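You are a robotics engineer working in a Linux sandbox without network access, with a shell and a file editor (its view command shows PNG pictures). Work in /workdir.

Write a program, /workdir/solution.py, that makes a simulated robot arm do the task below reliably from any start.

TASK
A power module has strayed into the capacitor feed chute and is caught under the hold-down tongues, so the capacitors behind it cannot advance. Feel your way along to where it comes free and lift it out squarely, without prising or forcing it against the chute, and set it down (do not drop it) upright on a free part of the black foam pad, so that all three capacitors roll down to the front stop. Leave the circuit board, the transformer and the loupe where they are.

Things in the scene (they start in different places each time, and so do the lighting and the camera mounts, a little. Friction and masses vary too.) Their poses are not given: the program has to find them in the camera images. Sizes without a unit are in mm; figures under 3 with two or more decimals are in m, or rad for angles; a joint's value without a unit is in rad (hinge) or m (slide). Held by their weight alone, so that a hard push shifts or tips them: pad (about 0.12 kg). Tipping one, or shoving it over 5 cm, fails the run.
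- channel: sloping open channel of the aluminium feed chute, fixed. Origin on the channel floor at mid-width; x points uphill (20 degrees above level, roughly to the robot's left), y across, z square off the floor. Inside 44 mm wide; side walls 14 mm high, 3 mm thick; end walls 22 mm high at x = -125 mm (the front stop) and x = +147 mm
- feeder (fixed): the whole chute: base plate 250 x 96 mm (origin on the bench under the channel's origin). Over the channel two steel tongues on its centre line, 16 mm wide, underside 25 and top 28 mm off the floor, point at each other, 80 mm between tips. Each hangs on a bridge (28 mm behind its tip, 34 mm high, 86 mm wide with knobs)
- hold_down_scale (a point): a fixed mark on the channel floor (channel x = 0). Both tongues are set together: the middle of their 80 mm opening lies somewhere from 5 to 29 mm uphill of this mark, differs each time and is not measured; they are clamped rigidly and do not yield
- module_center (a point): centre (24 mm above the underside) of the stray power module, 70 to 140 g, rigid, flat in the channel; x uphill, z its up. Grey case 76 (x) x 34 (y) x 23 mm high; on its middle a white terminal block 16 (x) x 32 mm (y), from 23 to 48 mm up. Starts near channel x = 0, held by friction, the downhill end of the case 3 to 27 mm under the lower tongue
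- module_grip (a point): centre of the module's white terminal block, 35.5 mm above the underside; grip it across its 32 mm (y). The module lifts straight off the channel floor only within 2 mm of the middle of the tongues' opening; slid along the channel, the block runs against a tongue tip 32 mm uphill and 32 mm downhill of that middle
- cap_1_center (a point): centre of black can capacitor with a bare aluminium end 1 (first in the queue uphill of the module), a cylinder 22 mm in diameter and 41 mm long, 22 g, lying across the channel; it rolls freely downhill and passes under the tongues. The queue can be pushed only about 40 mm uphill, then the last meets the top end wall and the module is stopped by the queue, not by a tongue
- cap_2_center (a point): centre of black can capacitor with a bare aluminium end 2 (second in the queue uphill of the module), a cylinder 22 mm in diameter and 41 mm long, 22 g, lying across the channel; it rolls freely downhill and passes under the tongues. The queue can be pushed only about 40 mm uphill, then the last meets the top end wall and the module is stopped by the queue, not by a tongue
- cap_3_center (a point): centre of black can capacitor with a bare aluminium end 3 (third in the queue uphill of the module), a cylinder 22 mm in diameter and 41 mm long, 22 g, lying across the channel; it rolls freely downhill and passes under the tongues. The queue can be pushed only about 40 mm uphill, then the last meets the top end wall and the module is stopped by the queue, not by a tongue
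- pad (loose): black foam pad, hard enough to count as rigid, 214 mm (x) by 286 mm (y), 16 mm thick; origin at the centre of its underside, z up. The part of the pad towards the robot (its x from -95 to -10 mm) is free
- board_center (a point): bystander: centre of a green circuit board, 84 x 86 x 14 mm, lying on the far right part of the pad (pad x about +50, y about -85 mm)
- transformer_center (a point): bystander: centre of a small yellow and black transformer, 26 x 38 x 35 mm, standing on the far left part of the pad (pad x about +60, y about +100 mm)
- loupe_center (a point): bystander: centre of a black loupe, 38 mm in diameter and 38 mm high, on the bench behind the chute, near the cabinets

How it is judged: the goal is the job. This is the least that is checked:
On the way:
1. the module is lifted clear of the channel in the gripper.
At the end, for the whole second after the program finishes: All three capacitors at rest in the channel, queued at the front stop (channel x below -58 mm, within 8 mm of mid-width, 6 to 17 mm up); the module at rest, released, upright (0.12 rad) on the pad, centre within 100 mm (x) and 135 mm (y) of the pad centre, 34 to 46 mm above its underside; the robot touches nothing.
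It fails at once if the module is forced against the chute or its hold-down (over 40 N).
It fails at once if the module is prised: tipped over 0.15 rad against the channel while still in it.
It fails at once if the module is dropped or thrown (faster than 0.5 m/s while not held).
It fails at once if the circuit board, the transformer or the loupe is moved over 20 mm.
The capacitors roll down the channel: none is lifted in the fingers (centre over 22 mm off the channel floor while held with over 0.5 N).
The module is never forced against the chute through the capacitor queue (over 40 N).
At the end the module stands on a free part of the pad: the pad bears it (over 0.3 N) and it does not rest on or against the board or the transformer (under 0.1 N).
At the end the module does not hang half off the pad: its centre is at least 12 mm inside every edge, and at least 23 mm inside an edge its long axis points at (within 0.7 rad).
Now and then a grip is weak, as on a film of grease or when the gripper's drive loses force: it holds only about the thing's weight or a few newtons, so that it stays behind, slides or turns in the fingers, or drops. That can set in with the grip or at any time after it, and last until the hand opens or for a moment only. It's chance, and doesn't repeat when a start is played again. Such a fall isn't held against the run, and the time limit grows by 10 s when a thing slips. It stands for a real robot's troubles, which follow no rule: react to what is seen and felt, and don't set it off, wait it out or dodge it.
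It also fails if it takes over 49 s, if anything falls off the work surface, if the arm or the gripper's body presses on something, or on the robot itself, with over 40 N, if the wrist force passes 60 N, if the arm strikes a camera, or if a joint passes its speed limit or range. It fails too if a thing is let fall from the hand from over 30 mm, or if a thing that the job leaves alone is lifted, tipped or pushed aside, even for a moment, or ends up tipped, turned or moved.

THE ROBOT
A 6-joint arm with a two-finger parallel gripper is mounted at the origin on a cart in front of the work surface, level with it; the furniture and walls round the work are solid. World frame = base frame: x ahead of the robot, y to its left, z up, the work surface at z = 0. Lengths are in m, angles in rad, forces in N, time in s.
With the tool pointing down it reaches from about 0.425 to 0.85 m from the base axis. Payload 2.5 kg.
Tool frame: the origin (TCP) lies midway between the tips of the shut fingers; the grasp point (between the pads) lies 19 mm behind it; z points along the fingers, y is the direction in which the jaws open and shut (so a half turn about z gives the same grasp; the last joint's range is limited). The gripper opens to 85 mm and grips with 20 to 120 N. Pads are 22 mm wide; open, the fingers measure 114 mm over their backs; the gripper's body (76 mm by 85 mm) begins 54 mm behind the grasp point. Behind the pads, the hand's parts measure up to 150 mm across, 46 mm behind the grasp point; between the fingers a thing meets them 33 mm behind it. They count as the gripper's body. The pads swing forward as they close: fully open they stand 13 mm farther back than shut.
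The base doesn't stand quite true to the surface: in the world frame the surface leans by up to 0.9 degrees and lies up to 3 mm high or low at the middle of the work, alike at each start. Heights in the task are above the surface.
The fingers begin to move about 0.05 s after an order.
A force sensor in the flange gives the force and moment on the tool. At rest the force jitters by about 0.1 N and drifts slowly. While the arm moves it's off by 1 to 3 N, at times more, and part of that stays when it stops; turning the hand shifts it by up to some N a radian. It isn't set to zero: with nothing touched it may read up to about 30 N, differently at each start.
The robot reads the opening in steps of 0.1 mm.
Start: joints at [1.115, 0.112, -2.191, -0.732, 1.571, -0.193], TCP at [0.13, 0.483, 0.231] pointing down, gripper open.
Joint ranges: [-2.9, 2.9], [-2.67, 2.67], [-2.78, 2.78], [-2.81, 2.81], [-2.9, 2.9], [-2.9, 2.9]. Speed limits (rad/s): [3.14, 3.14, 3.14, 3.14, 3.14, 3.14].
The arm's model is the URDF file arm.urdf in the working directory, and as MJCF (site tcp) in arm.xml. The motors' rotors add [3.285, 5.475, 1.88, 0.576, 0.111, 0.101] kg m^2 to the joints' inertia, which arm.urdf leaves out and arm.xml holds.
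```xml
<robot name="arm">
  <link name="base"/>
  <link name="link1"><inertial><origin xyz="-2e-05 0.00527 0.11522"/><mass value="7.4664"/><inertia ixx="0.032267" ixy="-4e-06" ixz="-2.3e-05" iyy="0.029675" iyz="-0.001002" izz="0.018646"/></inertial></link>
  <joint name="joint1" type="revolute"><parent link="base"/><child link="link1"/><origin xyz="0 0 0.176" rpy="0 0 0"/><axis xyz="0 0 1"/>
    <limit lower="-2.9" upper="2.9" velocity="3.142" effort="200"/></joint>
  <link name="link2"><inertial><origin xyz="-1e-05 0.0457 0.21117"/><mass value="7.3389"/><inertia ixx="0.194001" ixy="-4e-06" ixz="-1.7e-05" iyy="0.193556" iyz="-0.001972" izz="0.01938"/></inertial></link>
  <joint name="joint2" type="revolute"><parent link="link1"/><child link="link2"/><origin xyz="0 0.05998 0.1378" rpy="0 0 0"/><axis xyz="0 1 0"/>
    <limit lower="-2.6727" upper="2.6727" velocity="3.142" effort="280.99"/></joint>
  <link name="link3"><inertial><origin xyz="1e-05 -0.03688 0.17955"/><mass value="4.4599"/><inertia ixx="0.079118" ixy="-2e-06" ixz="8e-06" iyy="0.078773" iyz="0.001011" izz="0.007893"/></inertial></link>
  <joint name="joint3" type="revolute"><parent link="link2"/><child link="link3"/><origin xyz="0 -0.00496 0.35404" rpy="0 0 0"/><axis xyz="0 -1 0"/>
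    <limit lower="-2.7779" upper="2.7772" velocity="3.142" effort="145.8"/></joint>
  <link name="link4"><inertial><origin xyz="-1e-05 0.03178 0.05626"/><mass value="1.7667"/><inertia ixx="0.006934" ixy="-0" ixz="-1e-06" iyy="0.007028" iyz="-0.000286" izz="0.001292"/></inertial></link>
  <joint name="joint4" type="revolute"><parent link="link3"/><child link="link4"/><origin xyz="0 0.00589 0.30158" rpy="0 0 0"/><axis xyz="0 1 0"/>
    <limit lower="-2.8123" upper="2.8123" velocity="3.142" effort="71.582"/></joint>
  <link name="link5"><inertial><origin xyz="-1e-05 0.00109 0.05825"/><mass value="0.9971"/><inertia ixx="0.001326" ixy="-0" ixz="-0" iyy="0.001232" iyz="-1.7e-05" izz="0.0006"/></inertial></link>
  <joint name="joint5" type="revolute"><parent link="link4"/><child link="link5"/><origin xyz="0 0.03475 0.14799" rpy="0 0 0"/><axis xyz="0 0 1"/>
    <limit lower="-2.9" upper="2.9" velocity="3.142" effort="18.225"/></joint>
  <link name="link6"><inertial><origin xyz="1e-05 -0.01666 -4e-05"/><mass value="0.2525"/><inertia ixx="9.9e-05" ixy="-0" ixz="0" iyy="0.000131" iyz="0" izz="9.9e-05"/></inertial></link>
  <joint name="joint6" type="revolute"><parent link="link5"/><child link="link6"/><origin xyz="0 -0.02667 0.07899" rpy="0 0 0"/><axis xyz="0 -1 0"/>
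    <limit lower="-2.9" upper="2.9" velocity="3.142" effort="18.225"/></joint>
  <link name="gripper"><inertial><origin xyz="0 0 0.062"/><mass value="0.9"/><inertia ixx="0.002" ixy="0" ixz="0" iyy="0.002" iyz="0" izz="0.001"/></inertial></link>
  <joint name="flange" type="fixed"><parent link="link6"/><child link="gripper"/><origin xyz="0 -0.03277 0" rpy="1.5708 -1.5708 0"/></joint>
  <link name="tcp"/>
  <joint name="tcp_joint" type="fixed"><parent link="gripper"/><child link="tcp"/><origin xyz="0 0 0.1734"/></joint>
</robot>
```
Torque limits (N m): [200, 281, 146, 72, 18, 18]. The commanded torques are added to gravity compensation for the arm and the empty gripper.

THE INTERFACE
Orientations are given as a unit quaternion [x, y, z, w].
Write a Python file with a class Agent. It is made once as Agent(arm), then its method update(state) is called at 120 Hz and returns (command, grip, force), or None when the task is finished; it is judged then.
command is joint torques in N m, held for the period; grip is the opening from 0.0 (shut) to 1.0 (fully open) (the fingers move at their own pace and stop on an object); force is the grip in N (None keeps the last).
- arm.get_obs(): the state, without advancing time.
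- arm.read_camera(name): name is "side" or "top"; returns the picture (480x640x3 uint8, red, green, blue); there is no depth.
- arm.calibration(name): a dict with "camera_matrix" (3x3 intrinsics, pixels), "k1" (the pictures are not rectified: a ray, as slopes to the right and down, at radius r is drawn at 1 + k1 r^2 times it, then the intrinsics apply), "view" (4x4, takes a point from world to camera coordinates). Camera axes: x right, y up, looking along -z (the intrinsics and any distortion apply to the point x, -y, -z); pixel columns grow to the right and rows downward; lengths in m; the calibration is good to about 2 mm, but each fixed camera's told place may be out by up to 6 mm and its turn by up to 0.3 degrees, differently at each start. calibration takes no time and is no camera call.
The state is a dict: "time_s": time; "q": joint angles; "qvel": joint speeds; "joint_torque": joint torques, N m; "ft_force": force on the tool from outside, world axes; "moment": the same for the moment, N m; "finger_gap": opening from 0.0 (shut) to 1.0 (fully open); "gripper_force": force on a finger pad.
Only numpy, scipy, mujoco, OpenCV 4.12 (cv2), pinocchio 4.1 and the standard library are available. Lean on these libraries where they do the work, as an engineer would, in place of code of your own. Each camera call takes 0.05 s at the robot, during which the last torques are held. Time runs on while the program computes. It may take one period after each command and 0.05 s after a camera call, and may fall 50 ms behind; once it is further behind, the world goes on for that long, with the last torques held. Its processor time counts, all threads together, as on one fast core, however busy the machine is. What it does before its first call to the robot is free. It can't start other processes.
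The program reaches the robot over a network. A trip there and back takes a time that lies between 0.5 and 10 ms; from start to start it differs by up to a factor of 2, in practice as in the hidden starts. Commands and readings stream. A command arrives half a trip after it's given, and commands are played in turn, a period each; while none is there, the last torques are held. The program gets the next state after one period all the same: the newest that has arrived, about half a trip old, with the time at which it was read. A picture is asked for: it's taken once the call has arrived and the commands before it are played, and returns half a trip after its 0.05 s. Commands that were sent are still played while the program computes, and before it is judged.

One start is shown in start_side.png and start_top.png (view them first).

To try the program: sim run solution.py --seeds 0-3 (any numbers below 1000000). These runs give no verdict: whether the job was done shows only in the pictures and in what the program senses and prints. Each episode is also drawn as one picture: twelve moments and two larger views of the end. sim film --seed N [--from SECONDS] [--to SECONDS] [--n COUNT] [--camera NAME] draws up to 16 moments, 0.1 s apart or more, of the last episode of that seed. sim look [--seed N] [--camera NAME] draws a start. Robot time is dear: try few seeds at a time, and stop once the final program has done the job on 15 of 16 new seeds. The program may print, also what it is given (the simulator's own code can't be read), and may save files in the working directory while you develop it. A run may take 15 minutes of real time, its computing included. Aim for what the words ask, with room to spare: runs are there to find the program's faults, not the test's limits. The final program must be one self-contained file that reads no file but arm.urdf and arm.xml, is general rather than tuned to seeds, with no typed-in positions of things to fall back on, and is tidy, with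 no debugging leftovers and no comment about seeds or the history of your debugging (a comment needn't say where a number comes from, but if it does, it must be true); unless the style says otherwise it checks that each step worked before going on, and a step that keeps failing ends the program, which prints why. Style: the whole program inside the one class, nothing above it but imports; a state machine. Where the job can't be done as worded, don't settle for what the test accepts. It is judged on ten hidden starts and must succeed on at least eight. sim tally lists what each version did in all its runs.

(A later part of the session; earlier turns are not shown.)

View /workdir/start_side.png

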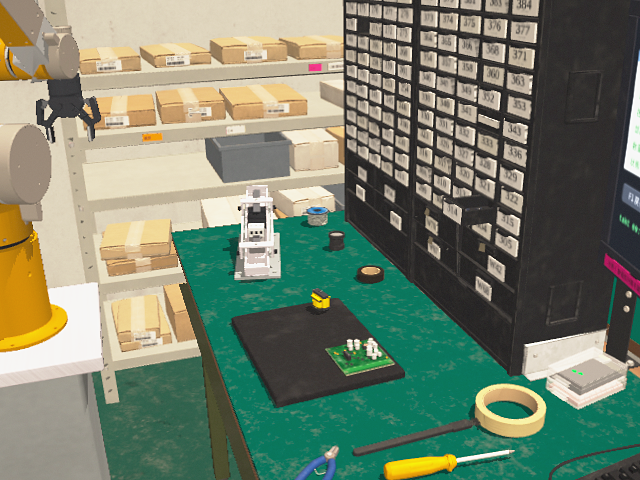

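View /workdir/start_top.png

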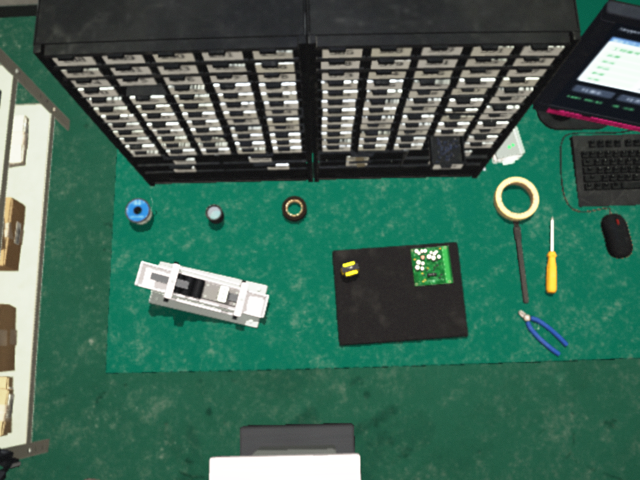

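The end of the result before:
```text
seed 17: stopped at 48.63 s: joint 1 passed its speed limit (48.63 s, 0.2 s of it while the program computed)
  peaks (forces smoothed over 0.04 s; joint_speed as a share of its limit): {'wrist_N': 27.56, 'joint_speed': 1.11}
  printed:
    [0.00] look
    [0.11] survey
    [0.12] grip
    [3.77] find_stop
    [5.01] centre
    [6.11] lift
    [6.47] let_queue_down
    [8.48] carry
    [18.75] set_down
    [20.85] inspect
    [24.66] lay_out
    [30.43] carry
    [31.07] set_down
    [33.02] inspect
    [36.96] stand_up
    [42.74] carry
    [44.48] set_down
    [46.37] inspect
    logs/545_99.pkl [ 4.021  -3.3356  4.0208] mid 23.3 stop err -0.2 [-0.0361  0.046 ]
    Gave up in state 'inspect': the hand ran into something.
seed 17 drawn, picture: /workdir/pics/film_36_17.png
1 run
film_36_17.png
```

```bash
cd /workdir; python - <<'E'
from plot import *
np.set_printoptions(precision=2,suppress=True)
D,L,G=load('logs/545_99.pkl');t=G('time_s');print(t[-3:],len(L));print(G('qvel')[-1],abs(G('qvel')).max(0),abs(G('qref')-G('q')).max(0))
print(G('q').min(0),G('q').max(0))
exec(open('tv.py').read().split('for k')[0])
from scipy.spatial.transform import Rotation as Ro
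a=Agent(Arm({n:(None,c) for n,c in D['cams'].items()}));a.__dict__.update(D['v']);a.held_width=None
l=[x for x in L if x['state']=='carry'][0];a.q_ref=l['qref'];a.goal=l['goal'];a.goal_tool=l['gtool'];a.qvel_ref=np.zeros(6)
def g():
    yield from a.move(a.pad_spot()+[0,0,.06],Ro.from_euler("ZX",[.1,1.3]).as_matrix())
    yield from a.move(a.goal-.06*a.goal_tool[:,2]);yield from a.move(np.r_[a.goal[:2],.17]);return 'done'
a.step=g();Q=[]
while a.update(dict(q=a.q_ref.copy(),qvel=a.qvel_ref,finger_gap=.6,ft_force=np.zeros(3),gripper_force=0)) is not None: Q.append(np.r_[a.q_ref,a.qvel_ref])
Q=np.array(Q);print('harness q5 range',Q[:,4].min(),Q[:,4].max(),'vmax',abs(Q[:,6:]).max(0))
E
python plot.py logs/545_99.pkl 24 48
```

View /workdir/pics/film_36_17.png

View /tmp/P.png

```text
[48.28 48.29 48.3 ] 5760
[ 0.53 -0.14  0.12  0.24  0.42  0.06] [1.64 0.91 0.53 1.4  1.68 1.95] [0.03 0.02 0.01 0.02 0.03 0.03]
[-1.11  0.12 -2.52 -1.56  0.83 -1.71] [ 1.12  0.84 -1.84 -0.36  2.33  2.34]
harness q5 range 1.9677260262049083 2.0766061522665504 vmax [0.7822 2.5    2.5    2.5    0.1966 0.4177]
```

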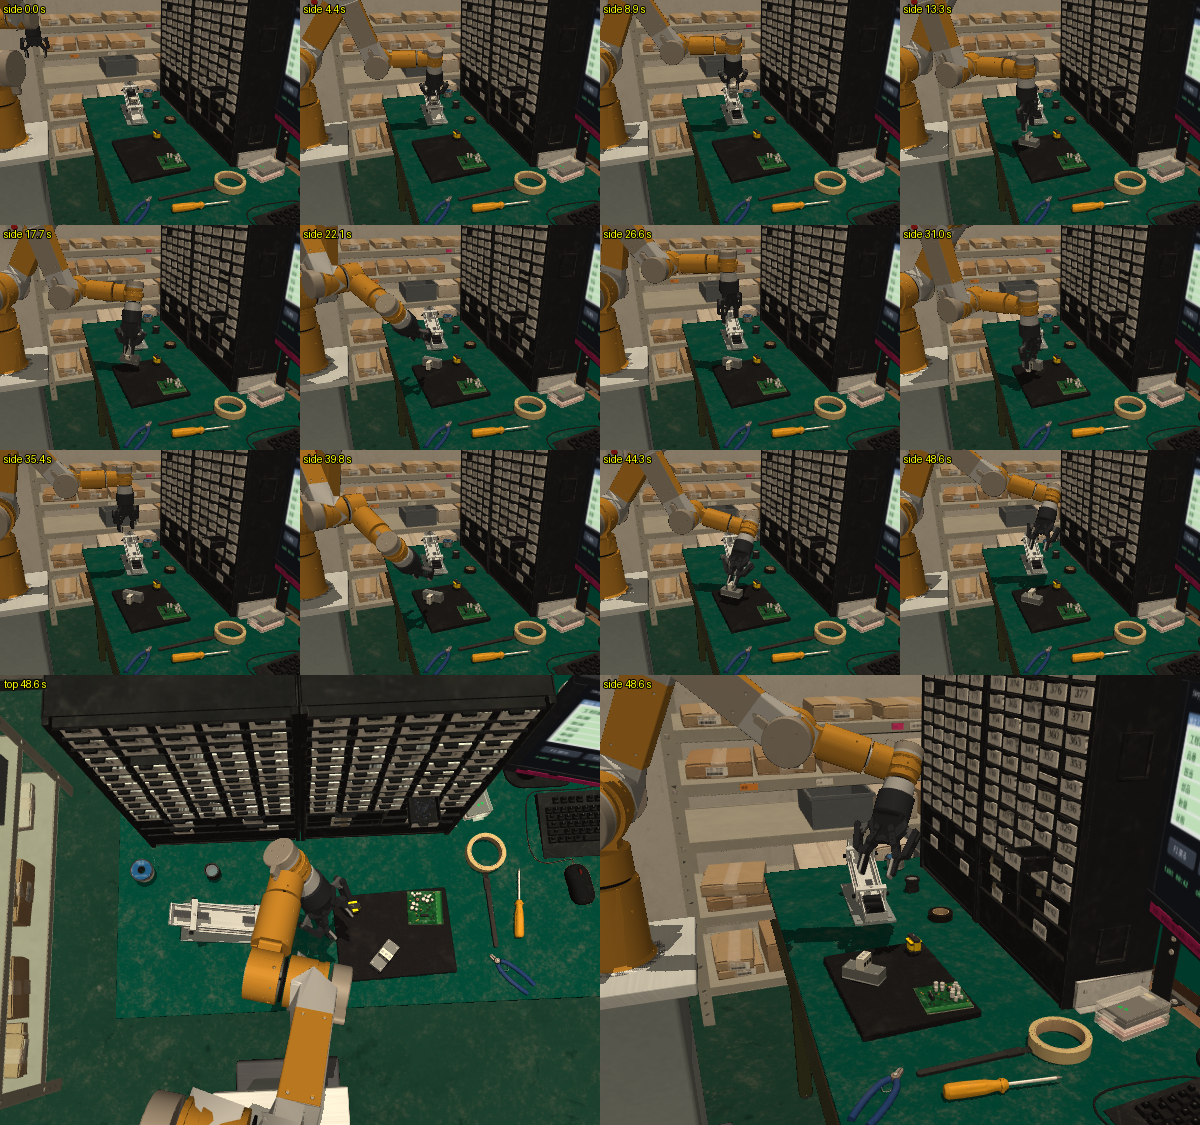

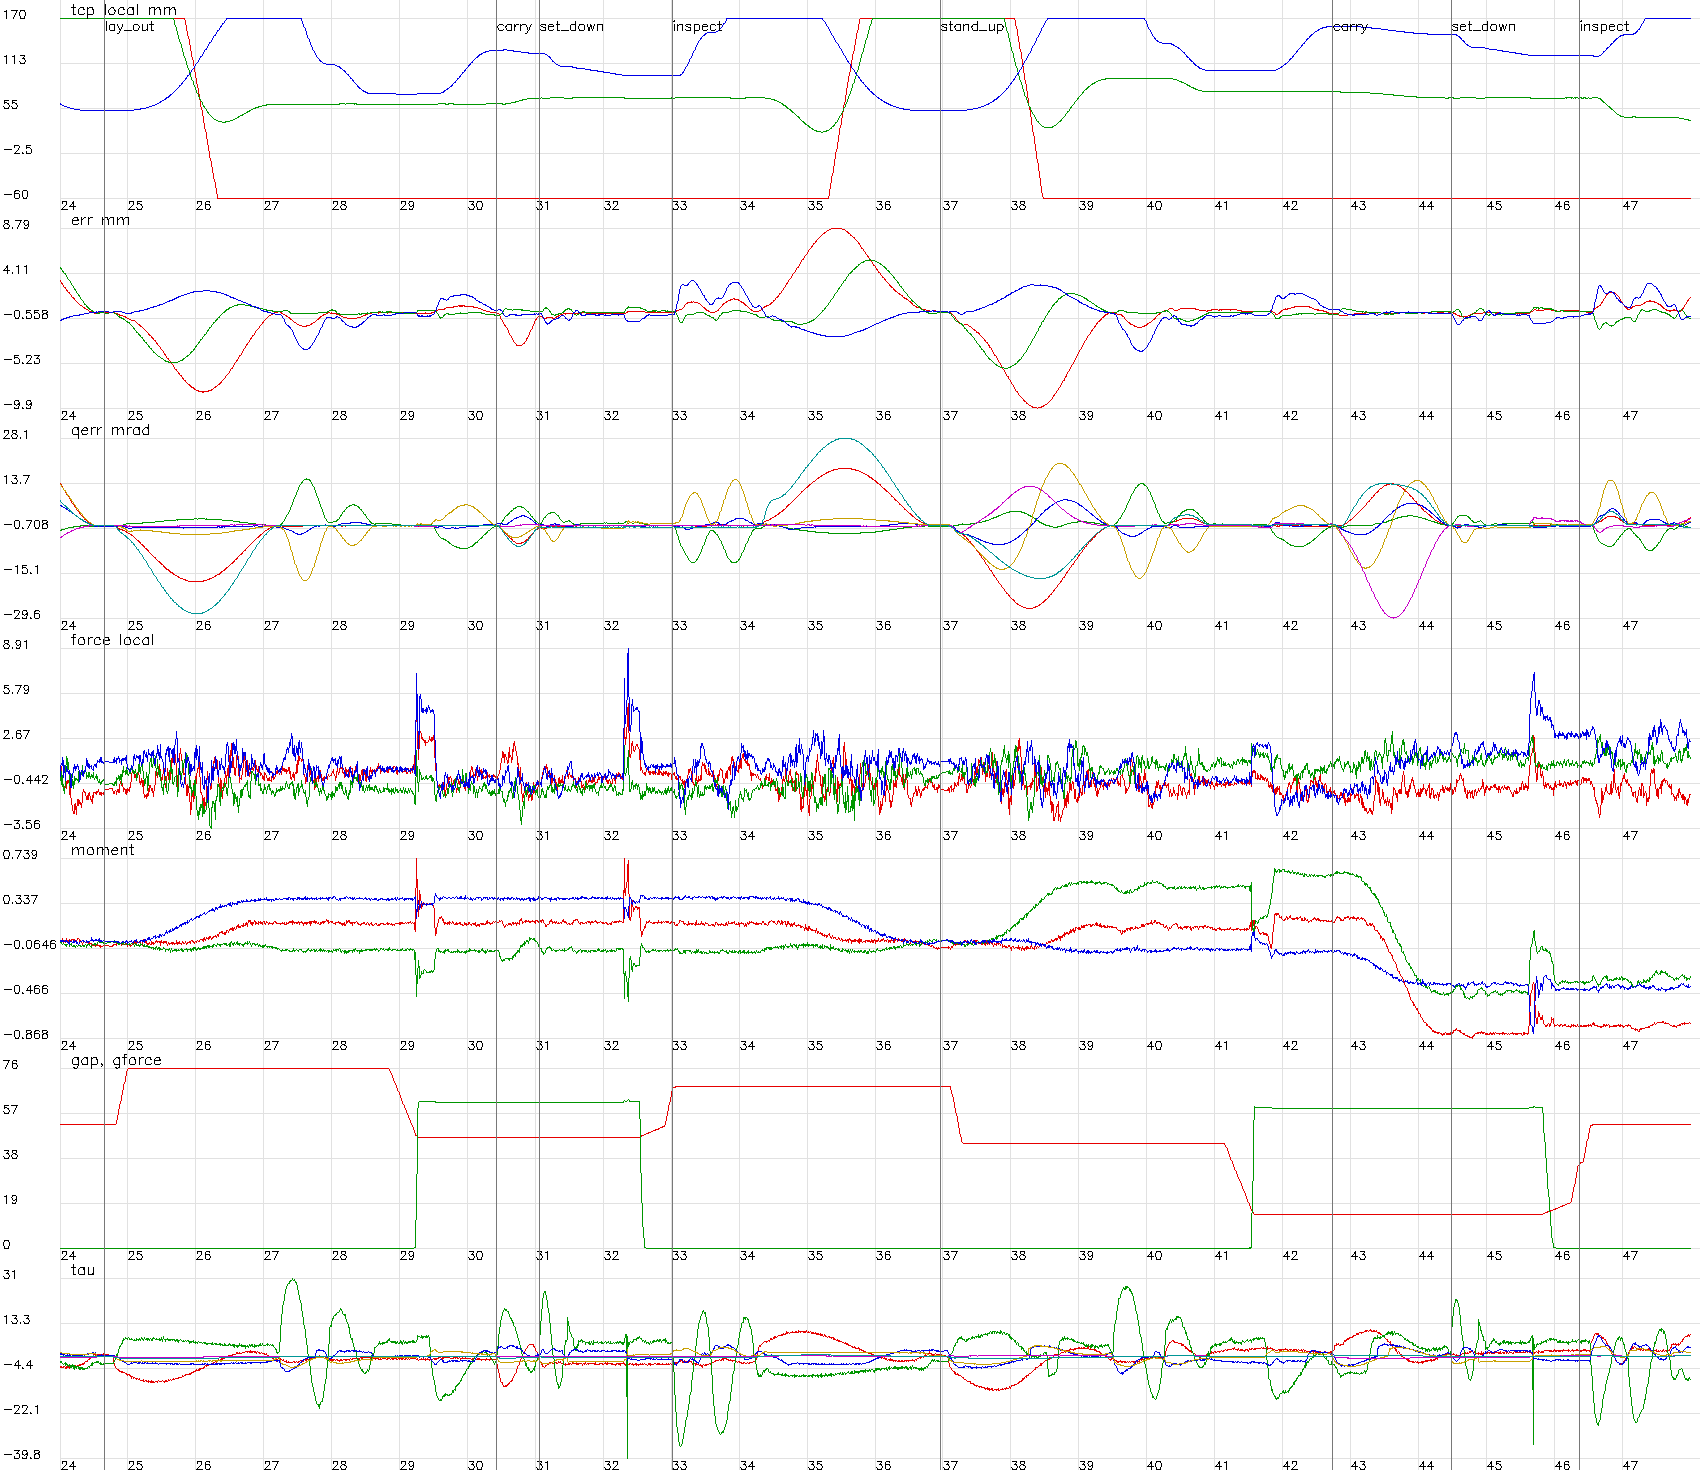

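```bash
cd /workdir; python - <<'E'
s=open('solution.py').read()
def rep(a,b,n=1):
    global s
    assert s.count(a)==n,(a,s.count(a)); s=s.replace(a,b)
def between(a,b,new):
    global s
    i=s.index(a);j=s.index(b,i);s=s[:i]+new+s[j:]
rep('lag = self.q_ref - self.DT * self.qvel_ref - self.obs["q"]','lag = np.clip(self.q_ref - self.DT * self.qvel_ref - self.obs["q"], -0.03, 0.03)')
rep("-2.5, 2.5)\n        qacc","-2.2, 2.2)\n        qacc")
between('''        fits = [least_squares(lambda pose''','''        if fit is None''','''        fits = []
        for outline, centre, yaw in self.oblongs(self.not_green(picture), 0.04, 0.29, 0.105, 1.0):
            pose = np.r_[centre, yaw]
            for scale in (3.0, 0.5):
                fit = least_squares(lambda p: self.outline_distance("top", self.chute_boxes(*p), outline) - 0.2, pose,
                                    x_scale=[0.001, 0.001, 0.01], loss="cauchy", f_scale=scale, ftol=1e-4, max_nfev=25)
                pose = fit.x
            fits.append(fit)
        fit = min(fits, key=lambda fit: np.median(np.abs(fit.fun)), default=None)
''')
open('solution.py','w').write(s)
s=open('devtail.py').read().replace(" or (obs['time_s'] > 48 and len(s._log) % 240 == 0)","");open('devtail.py','w').write(s)
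E
cat > tv2.py <<'E'
exec(open('tv.py').read().split('for k')[0])
import solution
rng=np.random.default_rng(0);ls=solution.least_squares;meds=[]
def w(*a,**k):
    r=ls(*a,**k)
    if k['f_scale']<1: meds.append(round(float(np.median(abs(r.fun))),2))
    return r
solution.least_squares=w
for f in sorted(glob.glob('old/*.pkl')+glob.glob('logs/5[24]*.pkl')):
    D=pickle.load(open(f,'rb'));im=D['pics'][0][2];a=Agent(Arm({n:(None,c) for n,c in D['cams'].items()}))
    meds.clear();t=time.time();a.find_chute(im);t=time.time()-t;o,R,m=a.seen_origin,a.axes,a.middle;out=[];m0=sorted(meds)
    for pt in([.14,-.052,.02],[.09,-.062,.03],[0,-.07,0]):
        j=im.copy();c=a.project('top',o+R@pt).astype(int);k=np.zeros(im.shape[:2],np.uint8);cv2.circle(k,tuple(map(int,c)),13,1,-1);j[(k>0)&~a.not_green(im)]=110
        b=Agent(a.arm)
        try: b.find_chute(j);out.append(np.r_[np.linalg.norm(b.seen_origin-o),b.axes[0,0]-R[0,0],b.middle-m].round(4)*1e3)
        except Exception as e: out.append(repr(e))
    print(f,round(t,2),m0,((o-D['v']['seen_origin'])*1e3).round(1)[:2],*out)
E
python tv2.py
```

```text
logs/528_118.pkl 0.08 [0.29, 4.94] [0.  0.1] [0.1 0.3 0. ] [0. 0. 0.] [0.1 0.  0. ]
logs/545_99.pkl 0.08 [0.27, 4.88] [ 0. -0.] [0.  0.8 0. ] [0.1 0.2 0. ] [ 0. -0.  0.]
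logs/548_123.pkl 0.06 [0.27, 4.77] [0. 0.] [0.  0.4 0. ] [0.  0.2 0. ] [0. 0. 0.]
old/492_129.pkl 0.1 [0.32, 4.91] [-0.  -0.1] [0.1 0.3 0. ] [0.1 0.9 0. ] [0.1 0.1 0. ]
old/497_99.pkl 0.09 [0.26, 4.85] [-0.1  0.1] [0.1 0.  0. ] [0.  0.2 0. ] [0.1 0.1 0. ]
old/510_179.pkl 0.08 [0.29, 5.04] [-0. -0.] [0.1 0.5 0. ] [0.1 0.4 0.5] [0.1 0.  0. ]
old/514_177.pkl 0.08 [0.3, 5.04] [0.  0.2] [0.1 0.4 0. ] [0.1 0.1 0. ] [0. 0. 0.]
old/515_112.pkl 0.09 [0.32, 4.9] [-0.  0.] [ 0.2  0.8 -0.5] [0.  0.2 0. ] [0.1 0.1 0. ]
old/524_183.pkl 0.08 [0.25, 5.0] [-0.  0.] [0.  0.8 0. ] [0.  0.2 0. ] [0. 0. 0.]
old/530_113.pkl 0.11 [0.28, 4.47, 5.04] [-0. -0.] [0.1 0.5 0. ] [0.1 0.1 0. ] [ 0.1 -0.1  0. ]
old/537_171.pkl 0.08 [0.29, 4.87] [-0. -0.] [0.1 0.5 0. ] [0.1 0.4 0. ] [0.1 0.  0. ]
old/539_166.pkl 0.06 [0.29, 4.85] [-0. -0.] [ 0.1 -0.2 -0.5] [0.  0.1 0. ] [0.1 0.  0. ]
old/547_160.pkl 0.2 [0.28, 5.08, 8.44] [0. 0.] [0.1 0.4 0. ] [0.  0.1 0. ] [0. 0. 0.]
old/548_123.pkl 0.07 [0.27, 4.77] [0. 0.] [0.  0.4 0. ] [0.  0.2 0. ] [0. 0. 0.]
old/552_132.pkl 0.1 [0.29, 4.74] [-0. -0.] [0.1 0.4 0. ] [0.  0.4 0. ] [0.1 0.2 0. ]
old/557_168.pkl 0.09 [0.29, 5.02] [-0. -0.] [0.  0.5 0. ] [0.1 0.2 0. ] [ 0.1 -0.   0. ]
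old/559_103.pkl 0.07 [0.29, 4.8] [0. 0.] [ 0.1 -0.   0. ] [ 0.  -0.1  0. ] [0.1 0.  0. ]
old/561_111.pkl 0.13 [0.31, 1.96, 4.76] [0.1 0. ] [ 0.1  0.1 -0.5] [0.  0.3 0. ] [0. 0. 0.]
```

```bash
cd /workdir; sed -n 1,420p solution.py; awk 'length>120{print FILENAME":"FNR": "length}' solution.py
```

```bash
cd /workdir; sed -n '420,$p' solution.py
```

```text
import itertools

import cv2
import mujoco
import numpy as np
from scipy.optimize import least_squares
from scipy.spatial.transform import Rotation


class Agent:
    """Frees the power module from the feed chute and stands it on the foam pad.

    A state machine. Each state is a generator method that yields once per control
    period and returns the name of the next state:

        look -> survey -> grip -> find_stop -> centre -> lift -> let_queue_down
             -> carry -> set_down -> inspect -> done

    A step that goes wrong leads to inspect, by way of put_back while the module is still in
    the channel, or halt if it has fallen. Inspect finds the module again and goes on with
    grip (it lies in the channel), pick_off (on top of the chute), pick_up (upright in the
    wrong place), or lay_out and then stand_up (on its side).
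    """

    DT = 1 / 120
    UP = np.array([0.0, 0.0, 1.0])

    # Chute, in the channel's frame; the bridges are measured from the middle of the opening.
    SLOPE = np.radians(20)
    CHANNEL_HEIGHT = 0.0574
    CHANNEL_HALF_WIDTH = 0.025
    FRONT_STOP = -0.125
    BRIDGE_NEAR, BRIDGE_FAR, BRIDGE_TOP = 0.068, 0.082, 0.034
    STOP_TO_MIDDLE = 0.032
    CAPACITOR_DIAMETER = 0.022
    BRAKING_PITCH = 0.05

    # Module and pad.
    CASE_HALF_LENGTH, CASE_HALF_WIDTH, CASE_TOP = 0.038, 0.017, 0.023
    BLOCK_HALF_LENGTH, BLOCK_WIDTH, BLOCK_TOP = 0.008, 0.032, 0.048
    HOLE_HEIGHT = 0.0355
    PERCH_HEIGHT = 0.022  # rough height of the underside when it rests on a tongue or on capacitors
    PAD_TOP = 0.016
    PAD_SPOT = (-0.052, 0.030)

    # Hand.
    FULL_GAP, WORK_GAP = 0.085, 0.052
    FINGER_HALF_WIDTH = 0.011
    GRIP_HEIGHT = 0.026
    FIRM_GRIP, HARD_GRIP = 60.0, 120.0
    TRAVEL_HEIGHT = 0.17
    MAX_GRIPS = 5

    # Arm: joint friction, servo gains per unit inertia, and the force that stops a free move.
    DRY_FRICTION = np.array([2.8, 5.8, 2.2, 1.55, 0.34, 0.35])
    VISCOUS_FRICTION = np.array([2.5, 3.5, 1.6, 1.15, 0.2, 0.18])
    KP, KD, KI = 600.0, 38.0, 2400.0
    COLLISION_FORCE = 25.0
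    NEAREST_REACH = 0.42

    class Failure(Exception):
        """Something that the program cannot put right."""

    class Setback(Exception):
        """A step that did not work, with the state that recovers from it."""

        def __init__(self, reason, remedy):
            super().__init__(reason)
            self.remedy = remedy

    def __init__(self, arm):
        self.arm = arm
        self.model = mujoco.MjModel.from_xml_path("arm.xml")
        self.model.opt.gravity[:] = 0
        self.data = mujoco.MjData(self.model)
        self.cameras = {name: arm.calibration(name) for name in ("top", "side")}
        self.gap_order, self.force_order = self.FULL_GAP, self.FIRM_GRIP
        self.held_width = None
        self.grips = 0
        self.q_ref = None
        self.qvel_ref = np.zeros(6)
        self.integral = np.zeros(6)
        self.state = "look"
        self.step = self.look()

    def update(self, obs):
        self.sense(obs)
        while True:
            try:
                self.watch_grip()
                next(self.step)
                return self.servo(), self.gap_order / self.FULL_GAP, self.force_order
            except StopIteration as end:
                self.state = end.value
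            except self.Setback as setback:
                print(f"Setback in state '{self.state}': {setback}.")
                self.state = setback.remedy
            except self.Failure as failure:
                print(f"Gave up in state '{self.state}': {failure}.")
                return None
            if self.state == "done":
                return None
            self.step = getattr(self, self.state)()

    def watch_grip(self):
        """Notice a lost module or a sagging grip while the module is in the hand."""
        if self.held_width is None:
            return
        if self.gap < self.held_width - 0.008:
            self.held_width = None
            raise self.Setback("the module has slipped out of the fingers", "halt")
        if self.obs["gripper_force"] < self.FIRM_GRIP / 2:
            queue_held_back = self.local(self.tcp)[2] < self.GRIP_HEIGHT + 0.010
            if self.state in ("find_stop", "centre", "lift") and queue_held_back:
                raise self.Setback("the grip has lost its force", "put_back")
            if self.force_order < self.HARD_GRIP and self.state != "put_back":
                print(f"The grip sags in state '{self.state}': gripping harder.")
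                self.force_order = self.HARD_GRIP

    # ------------------------------------------------------------------ states

    def look(self):
        """Find the chute, the module and the pad while the arm is out of the picture."""
        self.first_pictures = {name: self.arm.read_camera(name) for name in self.cameras}
        picture = self.first_pictures["top"]
        self.find_chute(picture)
        self.find_pad(picture)
        self.module_x = self.find_module_in_channel(picture)
        if self.module_x is None:
            raise self.Failure("the module is not to be seen in the channel")
        holes = self.find_wire_holes(self.first_pictures["side"], self.HOLE_HEIGHT)
        self.side_error = None if holes is None else holes - [self.module_x - self.BLOCK_HALF_LENGTH, 0]
        self.parking = Rotation.from_euler("z", -0.3).apply(self.tcp)
        yield
        return "survey"

    def survey(self):
        """Take the camera's error out of the chute's position by touching it along each axis."""
        x, y, z = self.axes.T
        bridge = self.middle + (self.BRIDGE_NEAR + self.BRIDGE_FAR) / 2
        self.gap_order = self.WORK_GAP
        yield from self.move(self.at(bridge, 0, 0.09), self.axes, arc=True)

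        yield from self.move(self.at(bridge, 0, self.BRIDGE_TOP + 0.012))
        yield from self.touch_chute(-z, self.BRIDGE_TOP - self.swing(self.WORK_GAP), "the top of the bridge")

        beside_bridge = self.middle + self.BRIDGE_FAR + self.FINGER_HALF_WIDTH
        yield from self.move(self.at(bridge, 0, 0.038))
        yield from self.move(self.at(beside_bridge + 0.016, 0, 0.038))
        yield from self.move(self.at(beside_bridge + 0.016, 0, 0.024))
        yield from self.touch_chute(-x, beside_bridge, "the face of the bridge")

        top_end = 0.140
        yield from self.move(self.at(top_end, 0, 0.026))
        yield from self.open_hand(self.FULL_GAP)
        yield from self.move(self.at(top_end, 0, -0.004))
        yield from self.touch_chute(y, self.FULL_GAP / 2 - self.CHANNEL_HALF_WIDTH, "the side wall")
        yield from self.move(self.at(top_end, 0, 0))
        yield from self.move(self.at(top_end, 0, self.BLOCK_TOP + 0.012))
        return "grip"

    def grip(self):
        """Take the terminal block, with the hand square to the channel."""
        self.gap_order = self.WORK_GAP
        above = self.at(self.module_x, 0, self.BLOCK_TOP + 0.012)
        if np.linalg.norm(above - self.goal) > 0.2:
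            yield from self.move(above + 0.03 * self.axes[:, 2], self.axes, arc=True)
        yield from self.move(above)
        yield from self.take(self.at(self.module_x, 0, self.GRIP_HEIGHT), self.BLOCK_WIDTH)
        self.floor_z = self.local(self.tcp)[2]
        self.delivery = self.GRIP_HEIGHT, self.lengthwise_on_pad
        return "find_stop"

    def find_stop(self):
        """Slide the module downhill until its block meets the tip of the lower tongue."""
        x, _, z = self.axes.T
        yield from self.slide(0.0007 * z + 0.004 * x, "put_back")
        expected = self.middle - self.STOP_TO_MIDDLE
        reach = self.local(self.tcp)[0] - expected + 0.003
        if not (yield from self.feel(-x, reach, speed=0.008, force=7.0, in_channel=True)):
            raise self.Setback("no firm stop at the tongue, so the grip slips", "put_back")
        self.stop_x = self.local(self.tcp)[0]
        if self.stop_x > expected + 0.004:
            raise self.Setback("the module stuck short of the tongue", "put_back")
        return "centre"

    def centre(self):
        """Slide the module from the stop to the middle of the opening."""
        x = self.axes[:, 0]
        yield from self.move(self.goal + x * (self.stop_x + 0.002 - self.local(self.goal)[0]))
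        yield from self.slide(x * (self.STOP_TO_MIDDLE - 0.002), "put_back")
        yield from self.wait(0.15)
        if abs(self.local(self.tcp)[0] - self.stop_x - self.STOP_TO_MIDDLE) > 0.001:
            raise self.Setback("the module did not reach the middle of the opening", "put_back")
        return "lift"

    def lift(self):
        """Lift square off the floor until the case has come up between the tongue tips."""
        self.free_point = self.at(*self.local(self.goal)[:2], self.floor_z)
        if (yield from self.feel(self.axes[:, 2], 0.006, speed=0.02, force=5.0, settle=0)):
            raise self.Setback("the module is still under a tongue", "put_back")
        return "let_queue_down"

    def let_queue_down(self):
        """Lift on, using the module's underside as a brake for the capacitors.

        Let go all at once, they reach the front stop fast enough for one to hop over it. With its
        downhill end a little low, the slowly rising module walks them down its own length first.
        """
        axes = self.axes @ Rotation.from_euler("y", -self.BRAKING_PITCH).as_matrix()
        normal, braking_range = axes[:, 2], 0.007
        first_contact = self.free_point + (self.CAPACITOR_DIAMETER - braking_range / 2) * normal
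        if (not (yield from self.try_move(first_contact, axes, force=10.0, speed=0.03))
                or (yield from self.feel(normal, braking_range, speed=0.006, force=8.0, settle=0))
                or not (yield from self.try_move(self.free_point + 0.06 * normal, force=12.0))):
            raise self.Setback("the module caught on its way out", "put_back")
        return "carry"

    def put_back(self):
        """Lower the module to the channel floor and let go of it there."""
        here = self.local(self.tcp)
        self.goal = self.tcp
        yield from self.feel(-self.axes[:, 2], here[2] - self.GRIP_HEIGHT + 0.001)
        yield from self.release()
        return "inspect"

    def halt(self):
        """Bring the empty hand smoothly to rest."""
        twist = self.kinematics(self.q_ref)[2] @ self.qvel_ref * self.DT
        for share in np.linspace(1, 0, 18):
            self.goal = self.goal + share * twist[:3]
            self.goal_tool = Rotation.from_rotvec(share * twist[3:]).as_matrix() @ self.goal_tool
            yield
        return "inspect"

    def carry(self):
        """Bring the module low over the free part of the pad, turned as it is to be put down."""
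        height, axes = self.delivery
        self.standing = self.pad_spot() + height * self.UP
        yield from self.move(self.standing + 0.03 * self.UP, axes)
        return "set_down"

    def set_down(self):
        """Lower the module until the pad bears it, allowing for its having slid in the fingers."""
        if (yield from self.try_move(self.standing + 0.012 * self.UP, force=6.0, speed=0.05)):
            if not (yield from self.feel(-self.UP, 0.026, settle=0.05)):
                print("The pad was not felt at its height: the module slides in the fingers.")
        yield from self.release()
        return "inspect"

    def inspect(self):
        """Draw the arm out of the picture, see where things are, and decide what is left to do."""
        yield from self.open_hand(max(self.gap_order, self.WORK_GAP))
        yield from self.move(self.goal - 0.06 * self.goal_tool[:, 2])
        if self.goal[2] < self.TRAVEL_HEIGHT - 0.01:
            yield from self.move(np.r_[self.goal[:2], self.TRAVEL_HEIGHT])
        yield from self.move(self.parking, self.lengthwise_on_pad, arc=True)
        yield from self.wait(0.1)
        pictures = {name: self.arm.read_camera(name) for name in self.cameras}
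        self.module_x, self.perch = self.find_module_at_chute(pictures)
        if self.module_x is not None:
            return "grip"
        if self.perch is not None:
            return "pick_off"
        self.module_origin, self.module_axes = self.find_loose_module(pictures)
        if np.hypot(*self.module_origin[:2]) < self.NEAREST_REACH:
            raise self.Failure("the module has fallen too near the robot to be reached")
        if self.module_axes[2, 2] < 0.5:
            laid_out = (np.linalg.norm(self.module_origin - self.pad_spot()) < 0.045
                        and abs(self.module_axes[:, 0] @ self.along_arm()[:, 0]) > 0.97)
            return "stand_up" if laid_out else "lay_out"
        if not self.stands_on_free_pad():
            return "pick_up"
        if not self.queue_is_at_front_stop(pictures["top"]):
            raise self.Failure("the module is on the pad, but the capacitors have not all rolled down")
        print("The module stands on the pad and the capacitors are at the front stop.")
        return "done"

    def pick_off(self):
        """Take the module off the top of the chute, where it lies about level."""
        level = self.axes @ Rotation.from_euler("y", self.SLOPE).as_matrix()
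        grasp = self.at(*self.perch) + self.GRIP_HEIGHT * self.axes[:, 2]
        yield from self.fetch(grasp, level, self.BLOCK_WIDTH, clearance=0.025)
        self.delivery = self.GRIP_HEIGHT, self.lengthwise_on_pad
        return "carry"

    def pick_up(self):
        """Take the module from where it stands on the bench or the pad."""
        yield from self.fetch(self.on_module(0, 0, self.GRIP_HEIGHT), self.module_axes, self.BLOCK_WIDTH)
        self.delivery = self.GRIP_HEIGHT, self.lengthwise_on_pad
        return "carry"

    def lay_out(self):
        """Move the lying module to the pad, lengthwise to the arm, where the hand can lean both ways."""
        top = self.module_axes[:, 2]
        height = 0.010
        grasp = self.on_module(0, 0, self.BLOCK_TOP / 2) + (height - self.CASE_HALF_WIDTH) * self.UP
        yield from self.fetch(grasp, np.c_[np.cross(top, self.UP), top, self.UP], self.BLOCK_TOP)
        self.delivery = height, self.along_arm()
        return "carry"

    def stand_up(self):
        """Grip the lying module's block with the hand leaning 45 degrees, then lean it the other way."""
        top = self.module_axes[:, 2]
        hinge, height = np.cross(top, self.UP), 0.036
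        vertical = np.c_[np.cross(hinge, self.UP), hinge, self.UP]
        before, after = (Rotation.from_rotvec(lean * hinge).as_matrix() @ vertical for lean in (-np.pi / 4, np.pi / 4))
        yield from self.fetch(self.on_module(0, 0, height) - 0.004 * self.UP, before, 2 * self.BLOCK_HALF_LENGTH)
        self.delivery = height, after
        return "carry"

    # -------------------------------------------------- steps shared by states

    def touch_chute(self, direction, expected, what):
        """Touch the chute and shift its frame so that the contact has the expected coordinate."""
        if not (yield from self.feel(direction, 0.034)):
            raise self.Failure(f"{what} was not felt where the camera showed it")
        axis = direction * np.sum(direction @ self.axes)
        self.camera_error = self.camera_error + axis * ((self.tcp - self.at(0, 0, 0)) @ axis - expected)

    def take(self, grasp, width):
        """Advance to a grasp and close on a part of the module that has the given width."""
        self.grips += 1
        if self.grips > self.MAX_GRIPS:
            raise self.Failure(f"the module is not standing on the pad after {self.MAX_GRIPS} grips")
        if not (yield from self.try_move(grasp, force=8.0, speed=0.06)):
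            raise self.Setback("the fingers met something on the way to the module", "inspect")
        yield from self.wait(0.15)
        self.unloaded = self.force
        self.force_order = self.FIRM_GRIP
        yield from self.ramp_gap(width - 0.004, speed=0.07)
        self.gap_order = 0.0
        yield from self.wait(0.2)
        if abs(self.gap - width) > 0.004:
            self.gap_order = width + 0.02
            raise self.Setback("the fingers did not close on the module as expected", "inspect")
        self.held_width = width

    def fetch(self, grasp, axes, width, clearance=0.014):
        """Come in from the parking place along -z of the axes, take the module and raise it."""
        near = grasp + 0.04 * axes[:, 2]
        self.gap_order = width + 2 * clearance
        yield from self.move(np.r_[near[:2], max(near[2] + 0.02, self.TRAVEL_HEIGHT)], axes, arc=True)
        yield from self.move(near)
        yield from self.take(grasp, width)
        if not (yield from self.try_move(grasp + 0.06 * self.UP, force=8.0, speed=0.06)):
            yield from self.feel(-self.UP, self.tcp[2] - grasp[2])
            yield from self.release()
            raise self.Setback("the module is caught where it lies", "inspect")

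    def release(self):
        """Ease the grip off, so that a module that sits askew settles instead of falling."""
        width, self.held_width = self.held_width, None
        self.gap_order = self.gap - 0.001
        yield from self.ramp_gap(self.gap + 0.005, speed=0.012)
        yield from self.open_hand(width + 0.02)

    def open_hand(self, gap):
        self.gap_order = gap
        for _ in self.wait(1.0):
            if self.gap > gap - 0.001:
                return
            yield
        raise self.Failure("the hand does not open")

    def ramp_gap(self, gap, speed):
        for order in np.linspace(self.gap_order, gap, round(abs(gap - self.gap_order) / speed / self.DT)):
            self.gap_order = order
            yield

    # ------------------------------------------------------------------ motion

    def wait(self, seconds):
        for _ in range(round(seconds / self.DT)):
            yield

    def ease(self, length, speed, angle=0.0):
        """Minimum-jerk progress from 0 to 1, one value per period."""
        duration = max(length / speed, angle / 0.9, 2.3 * np.sqrt(length), 0.2)
        t = np.linspace(0, 1, round(duration / self.DT) + 1)[1:]
        return t ** 3 * (10 - 15 * t + 6 * t * t)

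    def try_move(self, position, axes=None, force=COLLISION_FORCE, speed=0.3, arc=False):
        """Move straight or in an arc round the base, turning to face axes. False if stopped by force."""
        start, start_tool, zero = self.goal, self.goal_tool, self.force
        ends = np.array([start, position])
        radii, bearings = np.hypot(ends[:, 0], ends[:, 1]), np.arctan2(ends[:, 1], ends[:, 0])
        base_turn = bearings[1] - bearings[0]
        turn = np.zeros(3) if axes is None else self.turn_to(axes, base_turn)
        angle = max(np.linalg.norm(turn), abs(turn[2] - base_turn))
        for s in self.ease(np.linalg.norm(position - start), speed, angle):
            share = np.array([1 - s, s])
            self.goal = share @ ends
            if arc:
                self.goal[:2] = (share @ radii) * np.array([np.cos(share @ bearings), np.sin(share @ bearings)])
            self.goal_tool = Rotation.from_rotvec(s * turn).as_matrix() @ start_tool
            yield
            if np.linalg.norm(self.force - zero) > force:
                return False
        return True

    def move(self, position, axes=None, arc=False):
        if not (yield from self.try_move(position, axes, arc=arc)):
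            raise self.Failure("the hand ran into something")

    def feel(self, direction, reach, speed=0.015, force=5.0, settle=0.12, in_channel=False):
        """Creep along a direction. True on meeting the given force within reach."""
        yield from self.wait(settle)
        start, pace = self.tcp, 0.0
        zero = self.unloaded if in_channel else self.force
        for _ in self.wait(reach / speed + 1.0):
            if (self.tcp - start) @ direction > reach:
                break
            pace = min(speed, pace + 0.15 * self.DT)
            self.goal = self.goal + pace * self.DT * direction
            if in_channel:
                self.give_way()
            yield
            if (zero - self.force) @ direction > force:
                return True
```

```text
                return True
        return False

    def slide(self, shift, remedy):
        """Shift the held module in the channel, giving way to its floor, walls and tongues."""
        for part in np.diff(np.r_[0, self.ease(np.linalg.norm(shift), 0.04)]):
            self.goal = self.goal + part * shift
            self.give_way()
            yield
            if np.linalg.norm(self.force - self.unloaded) > 18.0:
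                raise self.Setback("the module jams in the channel", remedy)

    def give_way(self):
        across = self.axes[:, 1:]
        load = (self.force - self.unloaded) @ across
        self.goal = self.goal + across @ (load - np.clip(load, -2.5, 2.5)) * 0.0006 * self.DT

    def at(self, *point):
        """A point of the channel's frame in world coordinates."""
        return self.seen_origin + self.camera_error + self.axes @ point

    def local(self, point):
        return (point - self.at(0, 0, 0)) @ self.axes

    def on_module(self, *point):
        """A point of the loose module's frame in world coordinates."""
        return self.module_origin + self.camera_error + self.module_axes @ point

    def pad_spot(self):
        return self.pad_origin + self.camera_error + self.pad_axes @ [*self.PAD_SPOT, self.PAD_TOP]

    def along_arm(self):
        """Level axes with x in the plane in which the arm bends when the hand is over the pad."""
        x, y, _ = self.pad_spot()
        sideways_offset = self.kinematics(np.array([0, 0, 0, 0, np.pi / 2, 0]))[0][1]
        return Rotation.from_euler("z", np.arctan2(y, x) - np.arcsin(sideways_offset / np.hypot(x, y))).as_matrix()

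    def swing(self, gap):
        """How far the fingertips stand behind the TCP at an opening."""
        return 0.013 * (gap / self.FULL_GAP) ** 3

    def turn_to(self, axes, base_turn):
        """The shortest turn, within the last joint's range, to point down a frame's z and close along its y."""
        turns = [Rotation.from_matrix(axes * signs @ self.goal_tool.T).as_rotvec()
                 for signs in ([1, -1, -1], [-1, 1, -1])]
        return min(turns, key=lambda turn: (abs(self.q_ref[5] + base_turn - turn[2]) > 2.8, np.linalg.norm(turn)))

    # ----------------------------------------------------------------- control

    def kinematics(self, q):
        self.data.qpos[:] = q
        mujoco.mj_kinematics(self.model, self.data)
        mujoco.mj_comPos(self.model, self.data)
        site = self.data.site("tcp")
        jacobian = np.zeros((6, 6))
        mujoco.mj_jacSite(self.model, self.data, jacobian[:3], jacobian[3:], site.id)
        return site.xpos.copy(), site.xmat.reshape(3, 3).copy(), jacobian

    def sense(self, obs):
        self.obs = obs
        self.tcp, self.tool, _ = self.kinematics(obs["q"])
        self.gap = obs["finger_gap"] * self.FULL_GAP
        if self.q_ref is None:
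            self.q_ref, self.force = np.array(obs["q"]), np.array(obs["ft_force"])
            self.goal, self.goal_tool = self.tcp, self.tool
        self.force = self.force + 0.5 * (obs["ft_force"] - self.force)

    def servo(self):
        """One step of inverse kinematics towards the goal, then computed-torque joint control."""
        position, tool, jacobian = self.kinematics(self.q_ref)
        error = np.r_[self.goal - position, Rotation.from_matrix(self.goal_tool @ tool.T).as_rotvec()]
        qvel = np.clip(np.linalg.solve(jacobian, error) / self.DT, -2.2, 2.2)
        qacc = np.clip((qvel - self.qvel_ref) / self.DT, -8, 8)
        lag = np.clip(self.q_ref - self.DT * self.qvel_ref - self.obs["q"], -0.03, 0.03)
        speed_lag = self.qvel_ref - self.obs["qvel"]
        self.q_ref, self.qvel_ref = self.q_ref + qvel * self.DT, qvel

        self.data.qpos[:], self.data.qvel[:] = self.obs["q"], qvel
        self.data.qacc[:] = qacc + self.KP * lag + self.KD * speed_lag
        mujoco.mj_inverse(self.model, self.data)
        inertial_lag = np.zeros(6)
        mujoco.mj_mulM(self.model, self.data, inertial_lag, lag)
        self.integral = np.clip(self.integral + self.KI * inertial_lag * self.DT,
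                                -self.DRY_FRICTION, self.DRY_FRICTION)
        friction = 0.9 * self.DRY_FRICTION * np.tanh(qvel / 0.003) + self.VISCOUS_FRICTION * qvel
        return self.data.qfrc_inverse + self.integral + friction

    # ------------------------------------------------------------------ vision

    def project(self, camera, points):
        cal = self.cameras[camera]
        seen = points @ cal["view"][:3, :3].T + cal["view"][:3, 3]
        slopes = seen[..., :2] * [1, -1] / -seen[..., 2:]
        slopes = slopes * (1 + cal["k1"] * (slopes ** 2).sum(-1, keepdims=True))
        return slopes * np.diag(cal["camera_matrix"])[:2] + cal["camera_matrix"][:2, 2]

    def unproject(self, pixels, height):
        """Where pixels of the top camera lie on a level plane."""
        cal = self.cameras["top"]
        slopes = cv2.undistortPoints(np.asarray(pixels, float).reshape(-1, 1, 2), cal["camera_matrix"],
                                     np.array([cal["k1"], 0, 0, 0]))[:, 0]
        pose = np.linalg.inv(cal["view"])
        rays = np.c_[slopes * [1, -1], -np.ones(len(slopes))] @ pose[:3, :3].T
        return pose[:3, 3] + rays * ((height - pose[2, 3]) / rays[:, 2:])

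    @staticmethod
    def box(x, y, z):
        return np.array(list(itertools.product(x, y, z)))

    def outline_distance(self, camera, boxes, pixels):
        """Signed distance of pixels from the outline of a set of boxes."""
        distances = []
        for corners in self.project(camera, boxes):
            hull = corners[cv2.convexHull(corners.astype(np.float32), returnPoints=False)[:, 0]]
            normals = (np.roll(hull, -1, 0) - hull)[:, ::-1] * [1, -1]
            normals /= np.linalg.norm(normals, axis=1, keepdims=True)
            distances.append((pixels @ normals.T - (hull * normals).sum(1)).max(1))
        return np.min(distances, 0)

    @staticmethod
    def not_green(picture):
        red, green = picture[..., 0].astype(np.float32), picture[..., 1].astype(np.float32)
        return (green - red) / (green + red + 10) < 0.2

    @staticmethod
    def outlines(mask):
        contours, links = cv2.findContours(mask.astype(np.uint8), cv2.RETR_CCOMP, cv2.CHAIN_APPROX_NONE)
        return [contour[:, 0].astype(float) for i, contour in enumerate(contours)
                if len(contour) > 35 and links[0, i, 3] < 0]

    def oblongs(self, mask, height, length, width, tolerance):
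        """Outline, centre and bearing of the top view's blobs of about a given size, best first."""
        found = []
        for outline in self.outlines(mask):
            centre, sides, angle = cv2.minAreaRect(self.unproject(outline, height)[:, :2].astype(np.float32))
            yaw = (np.radians(angle) + (np.pi / 2 if sides[1] > sides[0] else 0)) % np.pi
            misfit = abs(max(sides) / length - 1) + abs(min(sides) / width - 1)
            if misfit < tolerance and 0.35 < np.hypot(*centre) < 0.9:
                found.append((misfit, outline, np.array(centre), yaw))
        return [blob[1:] for blob in sorted(found, key=lambda blob: blob[0])]

    def chute_boxes(self, x, y, yaw, middle=0.017):
        plate = self.box((-0.116, 0.134), (-0.048, 0.048), (0, 0.005))
        sloping = np.array([
            self.box((-0.128, 0.150), (-0.025, 0.025), (-0.003, 0.014)),
            self.box((-0.128, -0.125), (-0.025, 0.025), (0, 0.022)),
            self.box((0.147, 0.150), (-0.025, 0.025), (0, 0.022)),
            self.box((-0.080, 0.110), (-0.035, 0.035), (-0.003, 0.003)),
            *(self.box((middle + side * self.BRIDGE_NEAR, middle + side * self.BRIDGE_FAR),
                       (-0.0365, 0.0365), (0.004, self.BRIDGE_TOP)) for side in (-1, 1))])
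        sloping = sloping @ Rotation.from_euler("y", -self.SLOPE).as_matrix().T + self.CHANNEL_HEIGHT * self.UP
        return np.concatenate([plate[None], sloping]) @ Rotation.from_euler("z", yaw).as_matrix().T + [x, y, 0]

    def find_chute(self, picture):
        """Fit the chute's outline, then read the tongues' setting from the upper bridge's edge."""
        fits = []
        for outline, centre, yaw in self.oblongs(self.not_green(picture), 0.04, 0.29, 0.105, 1.0):
            pose = np.r_[centre, yaw]
            for scale in (3.0, 0.5):
                fit = least_squares(lambda p: self.outline_distance("top", self.chute_boxes(*p), outline) - 0.2, pose,
                                    x_scale=[0.001, 0.001, 0.01], loss="cauchy", f_scale=scale, ftol=1e-4, max_nfev=25)
                pose = fit.x
            fits.append(fit)
        fit = min(fits, key=lambda fit: np.median(np.abs(fit.fun)), default=None)
        if fit is None or np.median(np.abs(fit.fun)) > 1.0:
            raise self.Failure("the chute is not to be seen")
        self.seen_origin, self.camera_error = np.r_[fit.x[:2], self.CHANNEL_HEIGHT], np.zeros(3)
        self.axes = Rotation.from_euler("ZY", [fit.x[2], -self.SLOPE]).as_matrix()
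        self.middle = self.capacitor_run(picture, self.BRIDGE_TOP)[1] - self.BRIDGE_NEAR
        if not 0.0 < self.middle < 0.034:
            raise self.Failure("the hold-down is not to be seen")

    def rectify(self, camera, picture, xs, ys, z):
        """Brightness over a grid (rows y, columns x) at height z in the channel's frame."""
        points = np.stack(np.broadcast_arrays(xs, ys[:, None], z), -1)
        pixels = self.project(camera, points @ self.axes.T + self.seen_origin).astype(np.float32)
        grey = cv2.cvtColor(picture, cv2.COLOR_RGB2GRAY)
        return cv2.remap(grey, pixels, None, cv2.INTER_LINEAR).astype(np.float32)

    def capacitor_run(self, picture, z):
        """Both ends (channel x, read at height z) of the longest black stretch beside the tongues."""
        xs, ys = np.arange(-0.130, 0.147, 0.0005), np.r_[-0.015:-0.011:3j, 0.011:0.015:3j]
        light = self.rectify("top", picture, xs, ys, z).mean(0)
        dark = light <= np.percentile(light, [5, 60]).mean()
        runs = np.flatnonzero(np.diff(np.r_[0, dark, 0])).reshape(-1, 2)
        first, last = max(runs, key=lambda run: run[1] - run[0])
        glare = 0.0013
        return xs[first] - glare, xs[last - 1] + glare

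    def find_module_in_channel(self, picture):
        """The module's channel x while it holds the queue back, else None."""
        start, end = self.capacitor_run(picture, self.CASE_TOP)
        module_x = start - self.CASE_HALF_LENGTH
        holds_queue = abs(end - self.middle - self.BRIDGE_NEAR) < 0.008
        in_range = abs(module_x - self.middle) < self.STOP_TO_MIDDLE + 0.006
        return max(module_x, self.middle - self.STOP_TO_MIDDLE) if holds_queue and in_range else None

    def find_wire_holes(self, picture, z):
        """Channel x and y of the block's three dark holes, if the side view shows them, taken to be at height z."""
        xs, ys = np.arange(-0.150, 0.110, 0.001), np.arange(-0.050, 0.050, 0.001)
        light = cv2.blur(self.rectify("side", picture, xs, ys, z), (3, 1))
        contrast = (np.min([np.roll(light, mm, 0) for mm in (-14, -5, 5, 14)], 0)
                    - np.max([np.roll(light, mm, 0) for mm in (-10, 0, 10)], 0))
        row, column = np.unravel_index(contrast.argmax(), contrast.shape)
        return np.array([xs[column], ys[row]]) if contrast[row, column] > 40 else None

    def find_module_at_chute(self, pictures):
        """The module's channel x if it lies on the floor, and its origin (channel frame) if on top; else None."""
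        module_x = self.find_module_in_channel(pictures["top"])
        flat = self.find_wire_holes(pictures["side"], self.HOLE_HEIGHT)
        raised = self.find_wire_holes(pictures["side"], self.PERCH_HEIGHT + self.HOLE_HEIGHT)
        if flat is None or raised is None or self.side_error is None:
            return module_x, None
        to_middle = [self.BLOCK_HALF_LENGTH, 0] - self.side_error
        if module_x is None:
            module_x = self.middle - self.STOP_TO_MIDDLE
        if abs((flat + to_middle)[0] - module_x) < 0.008:
            return module_x, None
        return None, np.r_[raised + to_middle, self.PERCH_HEIGHT]

    def queue_is_at_front_stop(self, picture):
        """The capacitors fill the channel from the front stop, as far as the lower bridge shows."""
        start, end = self.capacitor_run(picture, 0.018)
        visible_end = min(self.FRONT_STOP + 3 * self.CAPACITOR_DIAMETER, self.middle - self.BRIDGE_FAR)
        return abs(start - self.FRONT_STOP) < 0.008 and abs(end - visible_end) < 0.010

    def find_pad(self, picture):
        black = (self.not_green(picture) & (picture.max(2) < 130)).astype(np.uint8)
        found = self.oblongs(cv2.morphologyEx(black, cv2.MORPH_OPEN, np.ones((5, 5))), self.PAD_TOP, 0.286, 0.214, 0.15)
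        if not found:
            raise self.Failure("the pad is not to be seen")
        _, centre, yaw = found[0]
        self.pad_origin = np.r_[centre, 0]
        self.pad_axes = Rotation.from_euler("z", yaw - np.pi / 2).as_matrix()
        self.lengthwise_on_pad = Rotation.from_euler("z", yaw).as_matrix()

    def on_pad(self, point):
        return ((point - self.pad_origin) @ self.pad_axes)[..., :2]

    def module_boxes(self, origin, axes):
        case = self.box((-1, 1), (-1, 1), (0, self.CASE_TOP)) * [self.CASE_HALF_LENGTH, self.CASE_HALF_WIDTH, 1]
        block = self.box((-1, 1), (-1, 1), (self.CASE_TOP, self.BLOCK_TOP)) * [self.BLOCK_HALF_LENGTH,
                                                                               self.BLOCK_WIDTH / 2, 1]
        return origin + np.array([case, block]) @ axes.T

    def stands_on_free_pad(self):
        corners = self.on_pad(self.module_boxes(self.module_origin, self.module_axes)[0])
        return np.all((corners > [-0.103, -0.139]) & (corners < [-0.002, 0.139]))

    def new_and_bright(self, camera, picture, contrast):
        """Mask of what has grown brighter than its surroundings since the first picture."""
        change = cv2.addWeighted(picture[..., 0], 1, self.first_pictures[camera][..., 0], -1, 128)
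        brighter = cv2.subtract(change, cv2.medianBlur(change, 81)) > contrast
        solid = cv2.morphologyEx(brighter.astype(np.uint8), cv2.MORPH_OPEN, np.ones((3, 3)))
        return cv2.morphologyEx(solid, cv2.MORPH_CLOSE, np.ones((7, 7)))

    def fit_module(self, top, side, centre, yaw, roll):
        """Fit the module, resting at a given roll, to its outlines. Returns misfit in pixels, origin and axes."""
        floor = self.PAD_TOP if np.all(np.abs(self.on_pad(np.r_[centre, 0])) < [0.107, 0.143]) else 0.0

        def pose(p):
            axes = Rotation.from_euler("ZX", [p[2], roll]).as_matrix()
            return np.r_[p[:2], floor - self.module_boxes(0, axes)[..., 2].min()], axes

        def misfit(p):
            # p[3:] is the side camera's error in pixels. Shade and clutter make its outline the less exact one.
            boxes = self.module_boxes(*pose(p))
            return np.r_[self.outline_distance("top", boxes, top) - 0.5,
                         0.3 * self.outline_distance("side", boxes, side + p[3:]), 0.1 * p[3:]]

        start = np.r_[centre, yaw, 0, 0]
        start[:2] -= 0.02 * pose(start)[1][:2, 2]
        fit = least_squares(misfit, start, x_scale=[0.002, 0.002, 0.05, 1, 1], loss="soft_l1", ftol=1e-3)
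        return np.mean(np.abs(fit.fun)), *pose(fit.x)

    def find_loose_module(self, pictures):
        """Origin and axes of the module on the bench or the pad, upright or on its side."""
        side_outlines = self.outlines(self.new_and_bright("side", pictures["side"], 14))
        fits = []
        for top, centre, yaw in self.oblongs(self.new_and_bright("top", pictures["top"], 30), 0.03, 0.076, 0.042, 0.7):
            in_channel = np.all(np.abs(self.local(np.r_[centre, self.CHANNEL_HEIGHT])[:2]) < [0.13, 0.04])
            aim = self.project("side", np.r_[centre, 0.03])
            nearby = [outline for outline in side_outlines if np.linalg.norm(outline.mean(0) - aim) < 25]
            if nearby and not in_channel:
                side = max(nearby, key=len)
                fits += [self.fit_module(top, side, centre, yaw, roll) for roll in (0, np.pi / 2, -np.pi / 2)]
        best = min(fits, key=lambda fit: fit[0], default=None)
        if best is None or best[0] > 0.8:
            raise self.Failure("the module is not to be seen in a place where it can be gripped")
        return best[1:]
```

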